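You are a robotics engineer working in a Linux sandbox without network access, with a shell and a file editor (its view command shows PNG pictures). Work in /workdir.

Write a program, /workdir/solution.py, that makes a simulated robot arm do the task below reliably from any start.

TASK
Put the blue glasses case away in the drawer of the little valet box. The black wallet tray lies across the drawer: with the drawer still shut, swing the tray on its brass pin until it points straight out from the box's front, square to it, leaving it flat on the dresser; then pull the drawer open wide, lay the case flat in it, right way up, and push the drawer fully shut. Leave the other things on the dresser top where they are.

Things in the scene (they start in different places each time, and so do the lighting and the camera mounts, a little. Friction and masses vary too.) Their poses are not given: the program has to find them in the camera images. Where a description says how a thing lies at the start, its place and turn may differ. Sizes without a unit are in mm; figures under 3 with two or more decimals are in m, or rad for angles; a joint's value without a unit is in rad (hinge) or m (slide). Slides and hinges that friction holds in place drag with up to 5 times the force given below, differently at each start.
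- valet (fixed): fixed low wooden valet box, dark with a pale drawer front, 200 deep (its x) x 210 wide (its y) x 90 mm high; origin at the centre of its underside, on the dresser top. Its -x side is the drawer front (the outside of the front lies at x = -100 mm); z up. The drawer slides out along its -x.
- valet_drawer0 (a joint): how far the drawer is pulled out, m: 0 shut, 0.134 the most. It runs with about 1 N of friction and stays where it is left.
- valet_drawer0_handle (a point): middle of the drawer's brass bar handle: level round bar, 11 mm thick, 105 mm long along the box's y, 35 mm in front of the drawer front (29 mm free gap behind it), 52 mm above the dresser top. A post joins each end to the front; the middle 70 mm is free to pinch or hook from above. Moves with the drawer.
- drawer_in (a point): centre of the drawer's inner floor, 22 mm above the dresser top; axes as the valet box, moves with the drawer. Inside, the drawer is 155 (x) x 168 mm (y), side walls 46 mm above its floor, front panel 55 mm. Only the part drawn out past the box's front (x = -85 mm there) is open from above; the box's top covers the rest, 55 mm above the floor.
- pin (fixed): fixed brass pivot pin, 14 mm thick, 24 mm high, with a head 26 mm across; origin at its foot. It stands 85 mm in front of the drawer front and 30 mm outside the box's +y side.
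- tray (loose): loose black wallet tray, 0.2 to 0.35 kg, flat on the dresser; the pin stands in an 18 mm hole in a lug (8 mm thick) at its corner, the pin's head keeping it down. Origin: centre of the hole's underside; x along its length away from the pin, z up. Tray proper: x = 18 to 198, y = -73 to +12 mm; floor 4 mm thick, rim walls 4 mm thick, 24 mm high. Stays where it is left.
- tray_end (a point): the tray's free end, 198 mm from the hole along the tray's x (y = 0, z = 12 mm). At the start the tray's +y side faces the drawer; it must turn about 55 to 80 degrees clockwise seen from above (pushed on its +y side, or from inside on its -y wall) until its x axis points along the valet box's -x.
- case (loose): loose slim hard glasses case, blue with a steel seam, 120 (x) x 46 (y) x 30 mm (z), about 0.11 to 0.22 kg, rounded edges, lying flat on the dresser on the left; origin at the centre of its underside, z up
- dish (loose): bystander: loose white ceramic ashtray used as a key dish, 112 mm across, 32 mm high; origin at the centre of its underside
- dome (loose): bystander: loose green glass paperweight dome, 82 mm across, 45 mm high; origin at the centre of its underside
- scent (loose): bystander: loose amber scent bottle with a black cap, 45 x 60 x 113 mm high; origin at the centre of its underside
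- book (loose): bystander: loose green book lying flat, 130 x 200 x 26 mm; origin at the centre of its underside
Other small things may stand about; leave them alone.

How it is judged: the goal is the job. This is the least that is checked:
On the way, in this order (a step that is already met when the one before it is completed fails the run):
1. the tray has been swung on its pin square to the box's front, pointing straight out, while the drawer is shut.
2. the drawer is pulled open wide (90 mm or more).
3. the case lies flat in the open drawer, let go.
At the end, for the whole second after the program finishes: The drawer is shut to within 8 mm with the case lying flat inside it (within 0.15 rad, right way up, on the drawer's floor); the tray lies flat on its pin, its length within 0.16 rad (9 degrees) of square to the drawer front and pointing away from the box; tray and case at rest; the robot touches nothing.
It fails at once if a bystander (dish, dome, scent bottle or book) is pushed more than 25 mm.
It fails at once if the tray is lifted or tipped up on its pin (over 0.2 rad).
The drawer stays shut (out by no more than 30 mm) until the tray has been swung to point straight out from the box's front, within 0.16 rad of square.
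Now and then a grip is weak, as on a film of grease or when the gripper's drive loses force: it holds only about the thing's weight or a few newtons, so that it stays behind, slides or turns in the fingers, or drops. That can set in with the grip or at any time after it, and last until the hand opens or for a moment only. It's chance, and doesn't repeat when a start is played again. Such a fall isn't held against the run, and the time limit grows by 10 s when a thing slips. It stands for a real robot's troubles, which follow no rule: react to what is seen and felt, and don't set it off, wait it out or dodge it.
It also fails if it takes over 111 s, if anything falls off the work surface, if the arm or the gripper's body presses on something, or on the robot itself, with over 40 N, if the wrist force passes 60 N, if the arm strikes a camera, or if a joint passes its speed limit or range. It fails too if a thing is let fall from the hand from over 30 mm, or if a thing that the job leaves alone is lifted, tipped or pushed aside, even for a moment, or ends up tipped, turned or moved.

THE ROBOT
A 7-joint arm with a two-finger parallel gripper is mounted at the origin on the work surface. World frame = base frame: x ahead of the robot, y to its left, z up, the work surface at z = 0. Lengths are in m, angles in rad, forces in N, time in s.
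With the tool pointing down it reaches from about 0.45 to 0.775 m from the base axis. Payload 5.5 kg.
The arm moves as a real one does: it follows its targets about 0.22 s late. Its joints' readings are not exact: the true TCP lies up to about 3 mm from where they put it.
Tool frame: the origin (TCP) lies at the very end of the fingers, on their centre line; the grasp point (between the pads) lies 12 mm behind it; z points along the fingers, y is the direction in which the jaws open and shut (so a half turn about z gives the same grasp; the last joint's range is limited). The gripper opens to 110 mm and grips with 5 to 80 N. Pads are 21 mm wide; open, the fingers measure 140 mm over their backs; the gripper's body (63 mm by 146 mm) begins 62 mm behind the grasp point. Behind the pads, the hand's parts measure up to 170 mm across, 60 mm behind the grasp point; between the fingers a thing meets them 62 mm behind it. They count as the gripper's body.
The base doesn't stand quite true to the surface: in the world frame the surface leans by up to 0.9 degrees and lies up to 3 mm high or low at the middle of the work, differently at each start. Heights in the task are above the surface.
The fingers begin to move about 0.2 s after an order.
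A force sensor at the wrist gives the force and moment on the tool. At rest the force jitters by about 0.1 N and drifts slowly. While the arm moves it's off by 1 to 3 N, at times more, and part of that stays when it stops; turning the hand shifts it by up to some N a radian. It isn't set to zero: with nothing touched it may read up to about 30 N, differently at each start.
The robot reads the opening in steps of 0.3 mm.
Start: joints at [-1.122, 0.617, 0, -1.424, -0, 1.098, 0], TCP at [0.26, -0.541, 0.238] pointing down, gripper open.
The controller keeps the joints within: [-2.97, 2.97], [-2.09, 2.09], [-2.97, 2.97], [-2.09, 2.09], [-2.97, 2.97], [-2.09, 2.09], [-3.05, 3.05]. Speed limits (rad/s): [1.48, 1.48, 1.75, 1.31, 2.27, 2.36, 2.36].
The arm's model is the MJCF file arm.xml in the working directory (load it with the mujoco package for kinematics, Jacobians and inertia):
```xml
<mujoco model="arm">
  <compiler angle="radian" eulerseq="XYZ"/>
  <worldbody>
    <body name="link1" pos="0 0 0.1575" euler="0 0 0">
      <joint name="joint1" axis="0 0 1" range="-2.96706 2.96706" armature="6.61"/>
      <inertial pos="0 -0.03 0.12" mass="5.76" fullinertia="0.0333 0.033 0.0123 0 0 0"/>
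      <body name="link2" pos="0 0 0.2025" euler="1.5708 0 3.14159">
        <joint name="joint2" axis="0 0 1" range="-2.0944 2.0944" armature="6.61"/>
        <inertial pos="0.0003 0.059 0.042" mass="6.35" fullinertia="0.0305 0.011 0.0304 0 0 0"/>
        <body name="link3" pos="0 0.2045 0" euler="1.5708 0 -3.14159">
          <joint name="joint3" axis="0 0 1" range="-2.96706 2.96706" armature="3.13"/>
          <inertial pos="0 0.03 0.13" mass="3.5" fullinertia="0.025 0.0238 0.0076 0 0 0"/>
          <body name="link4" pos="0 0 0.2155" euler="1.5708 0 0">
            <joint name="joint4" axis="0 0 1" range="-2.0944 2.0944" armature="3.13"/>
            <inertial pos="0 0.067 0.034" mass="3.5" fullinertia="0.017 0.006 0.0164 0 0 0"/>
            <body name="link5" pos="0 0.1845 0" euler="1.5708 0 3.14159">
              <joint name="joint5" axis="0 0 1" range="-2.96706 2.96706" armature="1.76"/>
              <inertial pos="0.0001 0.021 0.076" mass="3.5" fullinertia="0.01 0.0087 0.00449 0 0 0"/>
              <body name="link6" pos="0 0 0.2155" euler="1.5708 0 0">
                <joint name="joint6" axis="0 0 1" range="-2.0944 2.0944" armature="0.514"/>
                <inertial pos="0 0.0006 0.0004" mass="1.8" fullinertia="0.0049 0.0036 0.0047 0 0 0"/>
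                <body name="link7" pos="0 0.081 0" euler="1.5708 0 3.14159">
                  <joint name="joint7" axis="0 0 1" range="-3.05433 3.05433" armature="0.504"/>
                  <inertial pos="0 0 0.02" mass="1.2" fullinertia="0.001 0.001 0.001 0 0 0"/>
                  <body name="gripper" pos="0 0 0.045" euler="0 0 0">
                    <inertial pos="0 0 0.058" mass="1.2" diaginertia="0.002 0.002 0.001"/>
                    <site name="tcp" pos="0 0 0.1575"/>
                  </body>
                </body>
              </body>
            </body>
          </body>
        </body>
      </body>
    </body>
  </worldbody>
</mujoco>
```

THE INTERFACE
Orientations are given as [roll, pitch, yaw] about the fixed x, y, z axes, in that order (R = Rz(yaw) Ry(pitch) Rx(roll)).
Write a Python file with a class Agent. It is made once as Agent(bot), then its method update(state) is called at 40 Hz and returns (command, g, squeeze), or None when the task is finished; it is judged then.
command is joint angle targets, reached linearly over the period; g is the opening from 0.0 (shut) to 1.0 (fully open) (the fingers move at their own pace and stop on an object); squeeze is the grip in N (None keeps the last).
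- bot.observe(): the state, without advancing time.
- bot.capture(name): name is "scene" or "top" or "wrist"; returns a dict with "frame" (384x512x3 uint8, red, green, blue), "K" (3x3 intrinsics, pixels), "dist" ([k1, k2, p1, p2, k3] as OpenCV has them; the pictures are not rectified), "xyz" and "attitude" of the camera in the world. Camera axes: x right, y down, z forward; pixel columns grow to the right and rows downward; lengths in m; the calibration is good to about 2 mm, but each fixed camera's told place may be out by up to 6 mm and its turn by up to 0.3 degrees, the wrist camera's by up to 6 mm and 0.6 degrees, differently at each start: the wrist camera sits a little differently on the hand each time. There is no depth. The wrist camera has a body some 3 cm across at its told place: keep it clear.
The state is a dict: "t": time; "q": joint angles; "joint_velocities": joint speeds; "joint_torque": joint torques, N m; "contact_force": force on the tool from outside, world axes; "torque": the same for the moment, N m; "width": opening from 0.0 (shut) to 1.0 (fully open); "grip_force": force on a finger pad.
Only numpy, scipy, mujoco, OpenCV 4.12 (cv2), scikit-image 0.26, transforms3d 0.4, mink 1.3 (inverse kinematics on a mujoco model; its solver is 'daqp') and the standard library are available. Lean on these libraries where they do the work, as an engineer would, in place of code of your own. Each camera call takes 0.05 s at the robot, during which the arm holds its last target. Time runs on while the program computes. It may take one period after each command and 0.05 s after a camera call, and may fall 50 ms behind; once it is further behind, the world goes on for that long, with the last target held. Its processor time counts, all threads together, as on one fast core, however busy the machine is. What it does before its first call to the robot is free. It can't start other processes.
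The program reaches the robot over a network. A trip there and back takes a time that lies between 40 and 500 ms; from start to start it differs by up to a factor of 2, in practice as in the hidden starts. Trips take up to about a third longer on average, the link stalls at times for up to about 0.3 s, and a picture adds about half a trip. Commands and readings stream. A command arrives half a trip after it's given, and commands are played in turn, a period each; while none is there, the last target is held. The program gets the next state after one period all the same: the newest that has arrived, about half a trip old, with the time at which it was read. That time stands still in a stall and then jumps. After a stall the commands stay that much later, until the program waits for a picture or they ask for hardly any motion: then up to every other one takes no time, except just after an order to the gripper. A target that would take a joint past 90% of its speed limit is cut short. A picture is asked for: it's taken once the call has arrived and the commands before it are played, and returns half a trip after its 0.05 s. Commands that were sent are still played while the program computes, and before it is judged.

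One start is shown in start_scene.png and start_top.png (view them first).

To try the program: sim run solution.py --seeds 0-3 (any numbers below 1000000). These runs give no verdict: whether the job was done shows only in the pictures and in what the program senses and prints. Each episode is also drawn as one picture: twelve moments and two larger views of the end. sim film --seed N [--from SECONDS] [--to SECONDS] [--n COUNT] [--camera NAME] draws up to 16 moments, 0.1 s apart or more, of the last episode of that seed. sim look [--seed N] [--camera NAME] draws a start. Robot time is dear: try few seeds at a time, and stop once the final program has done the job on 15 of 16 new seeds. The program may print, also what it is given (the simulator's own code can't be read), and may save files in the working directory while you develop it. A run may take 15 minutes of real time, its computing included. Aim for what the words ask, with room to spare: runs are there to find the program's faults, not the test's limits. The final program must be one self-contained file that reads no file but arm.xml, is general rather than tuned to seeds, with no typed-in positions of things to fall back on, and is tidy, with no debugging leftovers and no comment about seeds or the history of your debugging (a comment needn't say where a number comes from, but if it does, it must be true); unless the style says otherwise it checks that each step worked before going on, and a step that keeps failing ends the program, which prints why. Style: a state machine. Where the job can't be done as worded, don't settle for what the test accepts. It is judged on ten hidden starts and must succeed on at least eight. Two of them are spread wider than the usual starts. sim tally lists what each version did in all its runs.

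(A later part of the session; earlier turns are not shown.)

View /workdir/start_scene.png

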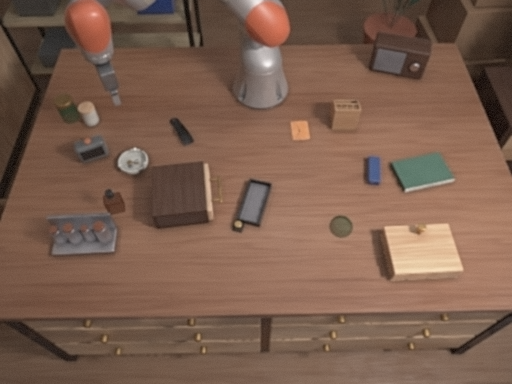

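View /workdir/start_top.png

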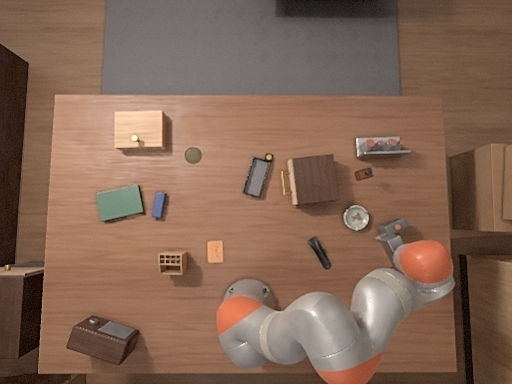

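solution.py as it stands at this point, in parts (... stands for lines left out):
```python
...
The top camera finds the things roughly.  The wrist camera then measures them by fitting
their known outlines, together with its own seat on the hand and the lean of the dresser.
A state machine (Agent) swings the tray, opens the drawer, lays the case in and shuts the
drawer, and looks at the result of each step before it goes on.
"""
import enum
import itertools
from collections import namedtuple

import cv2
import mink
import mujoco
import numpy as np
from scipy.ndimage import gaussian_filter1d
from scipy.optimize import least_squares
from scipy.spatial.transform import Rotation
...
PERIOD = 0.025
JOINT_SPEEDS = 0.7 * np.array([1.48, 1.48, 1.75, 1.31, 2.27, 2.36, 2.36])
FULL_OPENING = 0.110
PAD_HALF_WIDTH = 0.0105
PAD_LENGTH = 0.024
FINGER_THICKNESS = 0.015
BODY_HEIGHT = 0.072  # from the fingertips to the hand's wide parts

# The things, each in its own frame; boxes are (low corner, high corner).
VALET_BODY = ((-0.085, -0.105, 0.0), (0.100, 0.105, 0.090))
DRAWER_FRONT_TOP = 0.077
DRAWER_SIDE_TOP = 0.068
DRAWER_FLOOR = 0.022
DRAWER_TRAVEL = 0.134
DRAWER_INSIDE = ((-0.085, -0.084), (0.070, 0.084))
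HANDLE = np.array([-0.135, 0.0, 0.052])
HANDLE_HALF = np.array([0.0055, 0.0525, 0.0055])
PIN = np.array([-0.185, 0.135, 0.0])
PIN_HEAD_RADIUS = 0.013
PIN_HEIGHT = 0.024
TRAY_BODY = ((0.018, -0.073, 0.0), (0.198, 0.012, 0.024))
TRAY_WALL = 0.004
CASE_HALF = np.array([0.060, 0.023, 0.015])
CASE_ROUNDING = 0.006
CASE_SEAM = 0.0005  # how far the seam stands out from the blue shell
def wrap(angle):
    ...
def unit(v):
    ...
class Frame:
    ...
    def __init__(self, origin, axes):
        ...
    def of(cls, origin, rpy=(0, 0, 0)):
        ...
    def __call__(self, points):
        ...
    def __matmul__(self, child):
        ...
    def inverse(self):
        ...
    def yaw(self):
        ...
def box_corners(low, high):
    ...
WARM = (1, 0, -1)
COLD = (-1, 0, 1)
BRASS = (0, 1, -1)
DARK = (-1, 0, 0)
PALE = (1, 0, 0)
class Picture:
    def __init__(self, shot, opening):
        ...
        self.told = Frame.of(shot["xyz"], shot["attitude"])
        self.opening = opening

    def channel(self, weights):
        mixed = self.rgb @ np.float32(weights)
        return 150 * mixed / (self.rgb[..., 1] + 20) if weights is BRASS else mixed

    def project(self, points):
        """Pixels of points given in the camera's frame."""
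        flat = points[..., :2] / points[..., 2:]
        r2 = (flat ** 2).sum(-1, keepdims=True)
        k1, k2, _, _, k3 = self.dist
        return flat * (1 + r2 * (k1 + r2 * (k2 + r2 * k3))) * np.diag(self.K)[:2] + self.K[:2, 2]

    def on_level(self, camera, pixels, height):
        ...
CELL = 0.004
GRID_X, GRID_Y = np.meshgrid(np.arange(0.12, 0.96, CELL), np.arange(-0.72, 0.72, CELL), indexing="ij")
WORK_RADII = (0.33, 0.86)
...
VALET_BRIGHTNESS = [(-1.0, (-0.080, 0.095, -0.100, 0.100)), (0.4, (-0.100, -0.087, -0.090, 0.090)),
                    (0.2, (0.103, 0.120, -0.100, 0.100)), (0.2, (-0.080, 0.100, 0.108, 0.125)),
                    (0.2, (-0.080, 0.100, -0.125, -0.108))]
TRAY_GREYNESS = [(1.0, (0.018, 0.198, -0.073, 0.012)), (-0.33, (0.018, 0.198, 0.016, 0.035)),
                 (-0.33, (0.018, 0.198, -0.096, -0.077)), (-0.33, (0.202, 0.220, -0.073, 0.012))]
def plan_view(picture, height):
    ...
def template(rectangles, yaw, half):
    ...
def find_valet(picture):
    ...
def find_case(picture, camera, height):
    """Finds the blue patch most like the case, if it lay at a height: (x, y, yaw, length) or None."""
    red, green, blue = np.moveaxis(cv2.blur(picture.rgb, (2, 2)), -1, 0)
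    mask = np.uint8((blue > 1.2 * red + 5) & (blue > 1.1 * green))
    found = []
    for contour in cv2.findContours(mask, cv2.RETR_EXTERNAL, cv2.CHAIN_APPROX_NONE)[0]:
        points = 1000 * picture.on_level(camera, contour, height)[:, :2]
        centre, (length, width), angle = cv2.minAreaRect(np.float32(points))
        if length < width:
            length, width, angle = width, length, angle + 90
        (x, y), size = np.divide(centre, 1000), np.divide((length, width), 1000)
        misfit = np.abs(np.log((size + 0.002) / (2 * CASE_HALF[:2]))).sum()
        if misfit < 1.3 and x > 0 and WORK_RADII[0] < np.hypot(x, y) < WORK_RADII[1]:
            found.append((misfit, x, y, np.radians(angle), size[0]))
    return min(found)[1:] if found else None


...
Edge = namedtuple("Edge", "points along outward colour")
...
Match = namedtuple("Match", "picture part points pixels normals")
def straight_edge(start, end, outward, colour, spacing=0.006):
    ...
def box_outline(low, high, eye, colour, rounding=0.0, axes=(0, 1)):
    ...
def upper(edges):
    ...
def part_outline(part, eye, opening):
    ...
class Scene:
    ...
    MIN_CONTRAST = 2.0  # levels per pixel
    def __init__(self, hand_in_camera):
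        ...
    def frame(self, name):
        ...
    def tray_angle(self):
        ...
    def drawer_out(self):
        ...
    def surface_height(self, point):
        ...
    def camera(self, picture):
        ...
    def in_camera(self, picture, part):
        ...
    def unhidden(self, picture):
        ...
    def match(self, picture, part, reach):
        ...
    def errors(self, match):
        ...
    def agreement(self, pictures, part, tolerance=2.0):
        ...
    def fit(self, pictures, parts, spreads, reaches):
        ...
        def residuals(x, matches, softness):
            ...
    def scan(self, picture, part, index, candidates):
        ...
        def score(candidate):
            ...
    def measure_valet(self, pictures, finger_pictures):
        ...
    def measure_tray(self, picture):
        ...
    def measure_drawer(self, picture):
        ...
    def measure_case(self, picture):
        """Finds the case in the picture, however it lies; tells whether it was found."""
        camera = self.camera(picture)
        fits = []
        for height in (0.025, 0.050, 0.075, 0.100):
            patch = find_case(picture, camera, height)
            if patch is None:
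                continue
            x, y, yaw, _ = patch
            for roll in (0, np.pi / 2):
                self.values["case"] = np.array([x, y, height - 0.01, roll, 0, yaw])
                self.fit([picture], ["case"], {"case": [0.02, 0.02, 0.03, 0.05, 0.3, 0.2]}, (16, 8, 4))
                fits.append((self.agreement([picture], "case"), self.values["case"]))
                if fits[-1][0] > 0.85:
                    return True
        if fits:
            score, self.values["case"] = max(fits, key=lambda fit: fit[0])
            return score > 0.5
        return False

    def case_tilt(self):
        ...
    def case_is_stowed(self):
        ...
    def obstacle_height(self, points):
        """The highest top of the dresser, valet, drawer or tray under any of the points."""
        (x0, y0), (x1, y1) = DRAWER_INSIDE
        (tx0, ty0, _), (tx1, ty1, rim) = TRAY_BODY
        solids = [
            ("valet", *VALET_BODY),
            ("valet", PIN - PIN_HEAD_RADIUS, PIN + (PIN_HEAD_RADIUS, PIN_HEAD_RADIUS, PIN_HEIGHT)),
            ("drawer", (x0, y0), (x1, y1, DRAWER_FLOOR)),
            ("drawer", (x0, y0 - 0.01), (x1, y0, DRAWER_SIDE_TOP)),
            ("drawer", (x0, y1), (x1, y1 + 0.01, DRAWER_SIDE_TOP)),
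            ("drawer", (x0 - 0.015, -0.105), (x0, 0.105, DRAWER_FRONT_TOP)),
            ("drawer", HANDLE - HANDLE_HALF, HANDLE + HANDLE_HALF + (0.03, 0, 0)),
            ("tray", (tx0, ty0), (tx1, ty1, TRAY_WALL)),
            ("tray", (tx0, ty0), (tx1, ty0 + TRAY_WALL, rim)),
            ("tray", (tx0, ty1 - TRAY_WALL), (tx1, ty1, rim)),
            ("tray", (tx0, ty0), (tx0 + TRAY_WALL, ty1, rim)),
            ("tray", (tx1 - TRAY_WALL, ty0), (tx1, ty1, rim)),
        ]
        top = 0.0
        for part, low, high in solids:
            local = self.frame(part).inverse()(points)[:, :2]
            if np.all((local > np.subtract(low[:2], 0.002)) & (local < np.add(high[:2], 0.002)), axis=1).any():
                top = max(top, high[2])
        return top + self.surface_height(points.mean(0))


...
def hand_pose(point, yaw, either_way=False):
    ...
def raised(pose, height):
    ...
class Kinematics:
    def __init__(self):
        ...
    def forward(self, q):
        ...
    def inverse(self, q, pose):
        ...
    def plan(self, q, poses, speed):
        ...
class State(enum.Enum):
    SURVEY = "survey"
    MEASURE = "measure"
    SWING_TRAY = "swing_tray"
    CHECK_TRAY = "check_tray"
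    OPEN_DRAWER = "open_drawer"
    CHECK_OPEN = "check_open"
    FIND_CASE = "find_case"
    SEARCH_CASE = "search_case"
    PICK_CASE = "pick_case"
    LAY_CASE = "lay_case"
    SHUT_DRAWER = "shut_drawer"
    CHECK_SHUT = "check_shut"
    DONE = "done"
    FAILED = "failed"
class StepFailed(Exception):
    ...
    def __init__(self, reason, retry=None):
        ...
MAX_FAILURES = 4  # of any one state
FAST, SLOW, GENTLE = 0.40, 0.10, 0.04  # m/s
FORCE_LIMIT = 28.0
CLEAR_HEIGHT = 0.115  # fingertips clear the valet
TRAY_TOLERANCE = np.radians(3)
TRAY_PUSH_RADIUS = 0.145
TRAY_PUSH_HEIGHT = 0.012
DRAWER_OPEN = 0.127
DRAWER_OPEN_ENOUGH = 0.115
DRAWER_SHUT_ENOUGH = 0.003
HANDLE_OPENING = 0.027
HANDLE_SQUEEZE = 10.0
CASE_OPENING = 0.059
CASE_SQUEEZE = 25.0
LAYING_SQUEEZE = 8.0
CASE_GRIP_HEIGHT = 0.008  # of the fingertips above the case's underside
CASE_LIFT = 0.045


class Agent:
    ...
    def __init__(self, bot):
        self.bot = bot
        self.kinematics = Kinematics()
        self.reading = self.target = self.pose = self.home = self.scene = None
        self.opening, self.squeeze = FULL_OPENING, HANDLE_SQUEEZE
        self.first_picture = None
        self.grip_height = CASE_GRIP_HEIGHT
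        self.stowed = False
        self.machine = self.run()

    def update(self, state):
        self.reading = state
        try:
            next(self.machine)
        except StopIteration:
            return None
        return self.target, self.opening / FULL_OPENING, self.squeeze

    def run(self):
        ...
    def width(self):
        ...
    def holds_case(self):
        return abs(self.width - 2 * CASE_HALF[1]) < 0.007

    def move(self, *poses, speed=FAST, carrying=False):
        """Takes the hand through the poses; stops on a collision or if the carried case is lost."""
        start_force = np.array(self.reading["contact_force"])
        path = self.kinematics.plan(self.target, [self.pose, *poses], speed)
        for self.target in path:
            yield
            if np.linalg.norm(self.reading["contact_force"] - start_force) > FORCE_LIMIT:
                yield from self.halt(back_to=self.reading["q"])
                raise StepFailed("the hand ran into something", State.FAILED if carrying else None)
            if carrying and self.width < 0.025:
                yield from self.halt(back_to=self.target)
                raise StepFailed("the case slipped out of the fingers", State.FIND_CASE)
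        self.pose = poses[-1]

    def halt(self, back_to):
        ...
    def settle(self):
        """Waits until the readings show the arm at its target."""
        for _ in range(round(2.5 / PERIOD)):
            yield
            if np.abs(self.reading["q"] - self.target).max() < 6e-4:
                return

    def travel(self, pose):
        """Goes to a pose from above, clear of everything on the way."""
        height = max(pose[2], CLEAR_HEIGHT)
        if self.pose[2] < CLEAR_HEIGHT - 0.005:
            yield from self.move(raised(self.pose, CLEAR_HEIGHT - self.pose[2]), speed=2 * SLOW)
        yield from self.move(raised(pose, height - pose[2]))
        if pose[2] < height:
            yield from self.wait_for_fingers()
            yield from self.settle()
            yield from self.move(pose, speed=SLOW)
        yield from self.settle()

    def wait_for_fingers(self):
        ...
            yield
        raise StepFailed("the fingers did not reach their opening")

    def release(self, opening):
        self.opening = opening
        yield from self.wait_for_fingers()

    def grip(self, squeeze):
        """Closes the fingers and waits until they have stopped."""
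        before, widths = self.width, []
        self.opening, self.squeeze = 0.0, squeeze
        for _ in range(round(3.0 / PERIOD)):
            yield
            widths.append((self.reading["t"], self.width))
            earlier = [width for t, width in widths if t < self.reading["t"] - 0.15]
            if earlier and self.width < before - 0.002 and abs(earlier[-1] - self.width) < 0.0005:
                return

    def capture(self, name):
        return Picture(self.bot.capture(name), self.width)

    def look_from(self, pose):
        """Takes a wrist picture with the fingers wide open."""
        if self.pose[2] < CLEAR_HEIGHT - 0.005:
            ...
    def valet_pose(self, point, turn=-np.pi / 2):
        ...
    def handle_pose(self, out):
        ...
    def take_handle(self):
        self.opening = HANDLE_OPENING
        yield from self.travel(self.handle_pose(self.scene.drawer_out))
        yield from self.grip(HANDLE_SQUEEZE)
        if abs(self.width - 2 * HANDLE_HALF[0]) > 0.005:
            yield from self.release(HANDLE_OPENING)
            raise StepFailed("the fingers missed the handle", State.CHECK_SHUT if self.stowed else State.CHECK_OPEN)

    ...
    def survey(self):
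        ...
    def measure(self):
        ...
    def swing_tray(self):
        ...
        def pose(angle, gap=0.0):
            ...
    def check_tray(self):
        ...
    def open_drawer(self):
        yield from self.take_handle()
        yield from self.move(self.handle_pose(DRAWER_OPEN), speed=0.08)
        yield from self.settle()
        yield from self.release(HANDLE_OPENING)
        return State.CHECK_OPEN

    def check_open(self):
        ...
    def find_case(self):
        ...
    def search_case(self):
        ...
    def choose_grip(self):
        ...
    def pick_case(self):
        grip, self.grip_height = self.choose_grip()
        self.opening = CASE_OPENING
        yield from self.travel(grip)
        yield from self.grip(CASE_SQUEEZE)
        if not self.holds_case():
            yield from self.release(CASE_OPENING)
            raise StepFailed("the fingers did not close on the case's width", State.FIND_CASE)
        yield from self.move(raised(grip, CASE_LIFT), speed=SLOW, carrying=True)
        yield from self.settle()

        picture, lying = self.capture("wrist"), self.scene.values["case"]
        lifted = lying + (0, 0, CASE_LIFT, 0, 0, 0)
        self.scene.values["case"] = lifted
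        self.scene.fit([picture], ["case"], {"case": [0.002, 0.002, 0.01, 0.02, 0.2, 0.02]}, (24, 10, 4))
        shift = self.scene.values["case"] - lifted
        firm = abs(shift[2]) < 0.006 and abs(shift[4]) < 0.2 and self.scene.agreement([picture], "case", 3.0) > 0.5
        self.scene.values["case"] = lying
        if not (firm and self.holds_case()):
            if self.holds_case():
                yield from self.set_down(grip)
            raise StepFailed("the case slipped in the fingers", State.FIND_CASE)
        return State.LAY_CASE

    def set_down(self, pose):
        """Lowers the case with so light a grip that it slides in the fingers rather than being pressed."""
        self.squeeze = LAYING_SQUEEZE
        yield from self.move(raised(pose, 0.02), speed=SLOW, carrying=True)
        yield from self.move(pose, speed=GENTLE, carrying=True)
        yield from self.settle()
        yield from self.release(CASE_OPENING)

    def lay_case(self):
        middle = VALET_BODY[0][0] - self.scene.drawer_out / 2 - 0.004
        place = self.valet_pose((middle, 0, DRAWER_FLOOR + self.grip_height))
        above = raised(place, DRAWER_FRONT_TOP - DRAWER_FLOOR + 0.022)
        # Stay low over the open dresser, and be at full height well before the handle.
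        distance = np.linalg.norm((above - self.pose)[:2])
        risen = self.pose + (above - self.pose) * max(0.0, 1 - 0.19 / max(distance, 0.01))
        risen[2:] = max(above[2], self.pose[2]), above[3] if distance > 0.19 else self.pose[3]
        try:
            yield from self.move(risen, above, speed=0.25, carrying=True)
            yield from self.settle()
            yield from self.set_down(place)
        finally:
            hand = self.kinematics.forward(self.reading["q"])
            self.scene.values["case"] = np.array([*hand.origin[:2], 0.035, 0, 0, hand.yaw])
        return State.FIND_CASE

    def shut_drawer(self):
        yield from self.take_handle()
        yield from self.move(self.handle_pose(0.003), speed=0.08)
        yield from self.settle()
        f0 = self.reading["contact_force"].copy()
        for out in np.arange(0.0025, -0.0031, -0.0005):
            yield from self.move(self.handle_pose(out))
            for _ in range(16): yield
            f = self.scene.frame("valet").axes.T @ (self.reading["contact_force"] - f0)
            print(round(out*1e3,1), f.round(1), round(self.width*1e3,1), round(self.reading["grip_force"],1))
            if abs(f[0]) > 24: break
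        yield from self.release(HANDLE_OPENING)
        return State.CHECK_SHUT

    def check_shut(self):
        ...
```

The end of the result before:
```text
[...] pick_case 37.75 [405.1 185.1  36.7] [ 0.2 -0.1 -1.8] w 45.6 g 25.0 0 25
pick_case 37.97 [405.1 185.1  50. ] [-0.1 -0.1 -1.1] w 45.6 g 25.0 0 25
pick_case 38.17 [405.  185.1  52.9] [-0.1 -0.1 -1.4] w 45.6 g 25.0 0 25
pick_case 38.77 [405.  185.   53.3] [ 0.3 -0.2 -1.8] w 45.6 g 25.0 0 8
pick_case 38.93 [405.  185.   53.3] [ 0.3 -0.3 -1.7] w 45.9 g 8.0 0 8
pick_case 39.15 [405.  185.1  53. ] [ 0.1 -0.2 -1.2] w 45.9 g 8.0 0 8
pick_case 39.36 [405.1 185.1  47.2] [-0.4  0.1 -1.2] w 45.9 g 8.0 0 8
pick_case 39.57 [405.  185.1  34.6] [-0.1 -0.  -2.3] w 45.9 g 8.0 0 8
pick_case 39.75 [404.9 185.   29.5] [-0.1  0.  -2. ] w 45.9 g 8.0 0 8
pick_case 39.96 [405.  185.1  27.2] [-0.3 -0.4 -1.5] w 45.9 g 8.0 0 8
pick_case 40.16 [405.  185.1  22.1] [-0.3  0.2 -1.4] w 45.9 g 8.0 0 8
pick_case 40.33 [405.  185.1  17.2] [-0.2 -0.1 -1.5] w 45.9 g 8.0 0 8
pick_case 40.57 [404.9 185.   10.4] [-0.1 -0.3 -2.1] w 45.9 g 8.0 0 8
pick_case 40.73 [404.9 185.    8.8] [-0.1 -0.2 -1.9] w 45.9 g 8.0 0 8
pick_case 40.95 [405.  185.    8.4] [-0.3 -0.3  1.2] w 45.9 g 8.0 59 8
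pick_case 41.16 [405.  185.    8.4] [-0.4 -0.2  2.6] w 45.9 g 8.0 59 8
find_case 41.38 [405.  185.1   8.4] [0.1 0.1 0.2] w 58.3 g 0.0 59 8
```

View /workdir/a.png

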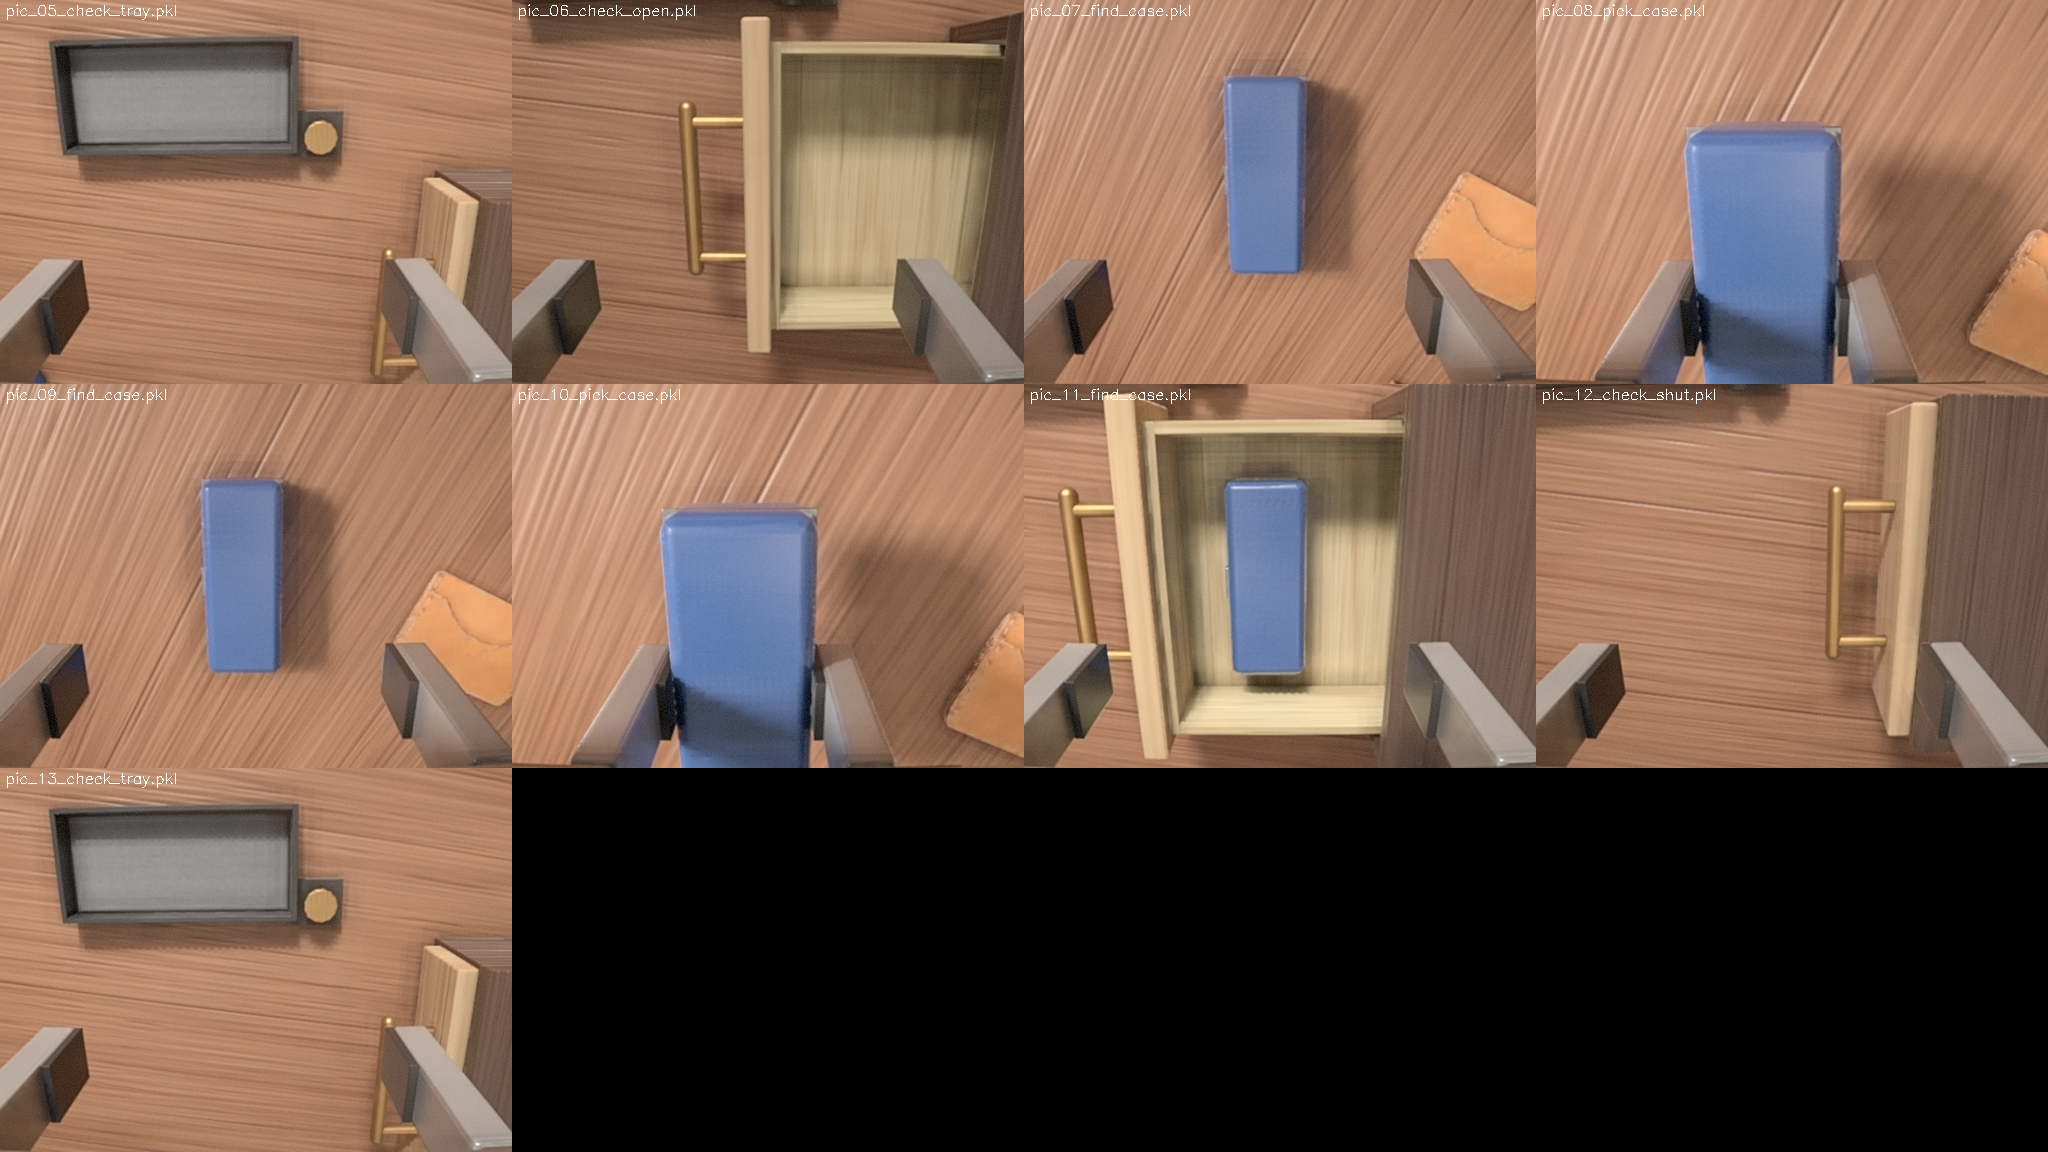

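```bash
cd /workdir; python - <<'E'
def rep(s,a,b):
    assert s.count(a)==1,a
    return s.replace(a,b)
s=open('dev/p1.py').read()
s=rep(s,'''    red, green, blue = np.moveaxis(cv2.blur(picture.rgb, (2, 2)), -1, 0)
    mask = np.uint8((blue > 1.2 * red + 5) & (blue > 1.1 * green))
    found = []
    for contour in cv2.findContours(mask,''','''    found = []
    for contour in cv2.findContours(np.uint8(picture.blue()),''')
s=rep(s,'''    def project(self, points):''','''    def blue(self):
        red, green, blue = np.moveaxis(self.rgb, -1, 0)
        return (blue > 1.2 * red + 5) & (blue > 1.1 * green)

    def project(self, points):''')
s=rep(s,"(x, y, yaw, length) or None","(x, y, yaw) or None")
s=rep(s,"np.radians(angle), size[0]))","np.radians(angle)))")
s=rep(s,"x, y, yaw, _ = patch","x, y, yaw = patch")
s=rep(s,"DRAWER_INSIDE = ((-0.085, -0.084), (0.070, 0.084))","DRAWER_INSIDE = ((-0.080, -0.084), (0.075, 0.084))")
s=rep(s,"(x0 - 0.015, -0.105)","(x0 - 0.020, -0.105)")
open('dev/p1.py','w').write(s)
s=open('dev/p2.py').read()
a=s.index("        picture, lying = self.capture");b=s.index("        return State.LAY_CASE")
s=s[:a]+'''        if not self.case_is_firm():
            if self.holds_case():
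                yield from self.set_down(grip)
            raise StepFailed("the case slipped in the fingers", State.FIND_CASE)
'''+s[b:]
s=rep(s,"        yield from self.move(raised(grip, CASE_LIFT), speed=SLOW, carrying=True)",'''        self.gripped_look = self.capture("wrist").blue()
        yield from self.move(raised(grip, CASE_LIFT), speed=SLOW, carrying=True)''')
s=rep(s,'''        return abs(self.width - 2 * CASE_HALF[1]) < 0.007
''','''        return -0.0025 < self.width - 2 * CASE_HALF[1] < 0.007

    def case_is_firm(self):
        """Whether the wrist camera sees the case as it did when it was gripped."""
        look = self.capture("wrist").blue()
        overlap = (look & self.gripped_look).sum() / max((look | self.gripped_look).sum(), 1)
        print("    overlap", round(overlap, 3), self.width, self.reading["grip_force"])
        return overlap > 0.88 and self.holds_case()
''')
s=rep(s,"if carrying and self.width < 0.025:","if carrying and not self.holds_case():")
s=rep(s,"self.first_picture = None","self.first_picture = self.gripped_look = None")
s=rep(s,"def grip(self, squeeze):","def grip(self, opening, squeeze):")
s=rep(s,"self.opening, self.squeeze = 0.0, squeeze","self.opening, self.squeeze = opening, squeeze")
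s=rep(s,"self.grip(HANDLE_SQUEEZE)","self.grip(0.0, HANDLE_SQUEEZE)")
s=rep(s,"self.grip(CASE_SQUEEZE)","self.grip(CASE_CLOSING, CASE_SQUEEZE)")
s=rep(s,"CASE_SQUEEZE = 25.0","CASE_CLOSING = 0.041  # little under its width, so that the fingers can't shut over a lost case\nCASE_SQUEEZE = 25.0")
s=rep(s,"HANDLE_SQUEEZE = 10.0","HANDLE_SQUEEZE = 8.0")
s=rep(s,'''        """Waits until the readings show the arm at its target."""
        for _ in range(round(2.5 / PERIOD)):
            yield
            if np.abs(self.reading["q"] - self.target).max() < 6e-4:
                return
''','''        """Waits until the readings show the arm at its target, or at rest near it under a load."""
        for _ in range(round(2.5 / PERIOD)):
            yield
            error = np.abs(self.reading["q"] - self.target).max()
            if error < 8e-4 or (error < 5e-3 and self.change("q") < 3e-4):
                return

    def change(self, key):
        """How much a reading has changed over the last 0.15 s."""
        earlier = [reading for reading in self.history if reading["t"] <= self.reading["t"] - 0.15]
        return np.max(np.abs(self.reading[key] - earlier[-1][key])) if earlier else np.inf
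''')
a=s.index("        before, widths = self.width");b=s.index("    def capture")
s=s[:a]+'''        before = self.width
        self.opening, self.squeeze = opening, squeeze
        for _ in range(round(3.0 / PERIOD)):
            yield
            if self.width < before - 0.002 and self.change("width") < 0.005:
                return

'''+s[b:]
s=rep(s,"        self.reading = state\n","        self.reading = state\n        self.history.append(state)\n")
s=rep(s,"        self.stowed = False\n","        self.stowed = False\n        self.history = deque(maxlen=40)\n")
s=rep(s,'''        self.squeeze = LAYING_SQUEEZE
        yield from self.move(raised(pose, 0.02), speed=SLOW, carrying=True)
''','''        yield from self.move(raised(pose, 0.02), speed=SLOW, carrying=True)
        self.squeeze = LAYING_SQUEEZE
''')
s=rep(s,"middle = VALET_BODY[0][0] - self.scene.drawer_out / 2 - 0.004","middle = (VALET_BODY[0][0] + DRAWER_INSIDE[0][0] - self.scene.drawer_out) / 2 - 0.002")
s=rep(s,'''            yield from self.settle()
            yield from self.set_down(place)''','''            yield from self.settle()
            self.case_is_firm()
            yield from self.set_down(place)''')
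a=s.index("        yield from self.move(self.handle_pose(0.003)");b=s.index("        yield from self.release(HANDLE_OPENING)\n        return State.CHECK_SHUT")
s=s[:a]+'''        yield from self.move(self.handle_pose(0.008), speed=0.08)
        # The push runs a little past the stop: the lightly squeezed jaws give way, and limit the force.
        yield from self.move(self.handle_pose(-0.003), speed=0.015)
        yield from self.settle()
        print("    jaws", self.width)
'''+s[b:]
s=rep(s,"yield from self.move(pose, speed=SLOW)","yield from self.move(pose, speed=1.5 * SLOW)")
open('dev/p2.py','w').write(s)
E
sed -i 's/from collections import namedtuple/from collections import deque, namedtuple/' dev/p1.py
cat dev/p1.py dev/p2.py > solution.py; cat solution.py dev/dbg.py > dev/run.py; sim run dev/run.py --seeds 2-5
```

```text
seed 2: ran (53.63 s, 0.58 s of it while the program computed)
  peaks (forces smoothed over 0.04 s; joint_speed as a share of its limit): {'wrist_N': 22.53, 'joint_speed': 0.7}
  printed:
    id 218100_9911
      0.8 survey dF=0 
      6.2 measure dF=4 (([-0.6, -3.4, -2. , -0.1, -3.2, -4.9]), ([  493.7,  -196.5,    -2.4,    -3.3,     3.5, -1689.5]), ([60.9]))
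      13.8 swing_tray dF=4 
      16.0 check_tray dF=4 (([0. , 1.8]), ([0.3]))
      22.9 open_drawer dF=18 
      24.9 check_open dF=3 [127.2]
      27.3 find_case dF=6 (([-445.9, -101.6,   16.6]), ([-0.4,  0.1, 55. ]))
        overlap 0.989 0.04563855203619909 24.99628633260727
      32.6 pick_case dF=3 
        overlap 0.945 0.04563855203619909 24.995844662189484
      38.8 lay_case dF=4 
      40.7 find_case dF=2 (([-20.9,  -1. ,  36.9]), ([ -0.5,   3.4, 173.2]))
        jaws 0.014931131221719456
      48.3 shut_drawer dF=23 
      50.2 check_shut dF=3 [0.5]
      52.0 check_tray dF=3 (([-0.1,  1.7]), ([0.3]))
    Done: tray 0.3 degrees from square, drawer out by 0.5 mm.
seed 3: ran (55.7 s, 0.56 s of it while the program computed)
  peaks (forces smoothed over 0.04 s; joint_speed as a share of its limit): {'wrist_N': 16.29, 'joint_speed': 0.69}
  printed:
    id 218100_9908
      0.7 survey dF=0 
      6.2 measure dF=4 (([-0.7,  0.7,  2.3,  2.9,  3.9,  2.2]), ([  544. ,  -347.3,    -4. ,     3.6,     1.5, -1544.1]), ([69.2]))
      14.4 swing_tray dF=3 
      16.8 check_tray dF=4 (([-0.4,  1.6]), ([0.3]))
      23.8 open_drawer dF=7 
      25.8 check_open dF=3 [126.8]
      28.2 find_case dF=4 (([-500.7,  -94.7,   13.3]), ([ 0.1, -1.8,  5.1]))
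        overlap 0.992 0.04563855203619909 24.999114274978638
      33.8 pick_case dF=3 
        overlap 0.976 0.04563855203619909 24.999108910560608
      40.3 lay_case dF=3 
      42.2 find_case dF=2 (([-21.1,  -0.2,  36.3]), ([ 0.2, -2.6,  1.5]))
        jaws 0.013804253393665157
      50.1 shut_drawer dF=17 
      52.1 check_shut dF=3 [0.3]
      53.9 check_tray dF=3 (([-0.4,  1.6]), ([0.3]))
    Done: tray 0.3 degrees from square, drawer out by 0.3 mm.
seed 4: ran (55.03 s, 0.62 s of it while the program computed)
  peaks (forces smoothed over 0.04 s; joint_speed as a share of its limit): {'wrist_N': 17.44, 'joint_speed': 0.7}
  printed:
    id 218100_9913
      0.7 survey dF=0 
      6.6 measure dF=4 (([-0.1,  3.6, -4.2,  4.3,  1.3,  6.2]), ([  540.7,  -193.8,     2.2,   -14.2,    -6.2, -1692.4]), ([68.2]))
      14.7 swing_tray dF=3 
      16.9 check_tray dF=4 (([0.1, 2.2]), ([0.4]))
      24.2 open_drawer dF=8 
      26.2 check_open dF=3 [126.9]
      28.2 find_case dF=4 (([-302.6, -136.5,   14.9]), ([  0. ,   1.7, 158. ]))
        overlap 0.989 0.04563855203619909 24.96709406375885
      33.5 pick_case dF=2 
        overlap 0.948 0.04563855203619909 24.96660053730011
      39.5 lay_case dF=3 
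      41.5 find_case dF=2 (([-21.3,  -0.2,  35.9]), ([ -0.3,  -0.8, 173.3]))
        jaws 0.014931131221719456
      49.4 shut_drawer dF=18 
      51.4 check_shut dF=3 [0.3]
      53.3 check_tray dF=3 (([-0. ,  2.2]), ([0.4]))
    Done: tray 0.4 degrees from square, drawer out by 0.3 mm.
seed 5: ran (69.19 s, 1.16 s of it while the program computed)
  peaks (forces smoothed over 0.04 s; joint_speed as a share of its limit): {'wrist_N': 21.61, 'joint_speed': 0.7}
  printed:
    id 218100_9910
      0.9 survey dF=0 
      7.9 measure dF=4 (([-0.5,  6.1, -1.5,  4.6, -5.8, -1.9]), ([ 756.5, -288.7,  -19. ,   -3.5,   14.6, 2035.4]), ([42.6]))
    7.9 s, measure: the wrist pictures do not match the valet and tray
      12.0 survey dF=4 
      18.1 measure dF=4 (([-1.7,  5.3, -1. , -0.5,  0.4, -4.7]), ([  501.7,  -136.9,    -2. ,    -3.5,     5.2, -1631.4]), ([62.8]))
      26.1 swing_tray dF=4 
      28.4 check_tray dF=4 (([0.2, 1.1]), ([0.2]))
      36.0 open_drawer dF=17 
      38.2 check_open dF=3 [126.6]
      40.6 find_case dF=4 (([-366.8, -105. ,   16.7]), ([-0.2, -2.1, 99.2]))
        overlap 0.989 0.04563855203619909 24.99746561050415
      46.3 pick_case dF=2 
        overlap 0.951 0.04563855203619909 24.997437000274658
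      52.8 lay_case dF=3 
      55.0 find_case dF=2 (([-21.3,   0.6,  34. ]), ([  0.4,  -2. , 176.7]))
        jaws 0.01577628959276018
      63.2 shut_drawer dF=22 
      65.3 check_shut dF=3 [0.6]
      67.3 check_tray dF=3 (([0.1, 1.1]), ([0.2]))
    Done: tray 0.2 degrees from square, drawer out by 0.6 mm.
seed 2 drawn, picture: /workdir/pics/film_14_2.png
seed 3 drawn, picture: /workdir/pics/film_14_3.png
seed 4 drawn, picture: /workdir/pics/film_14_4.png
seed 5 drawn, picture: /workdir/pics/film_14_5.png
4 run
```

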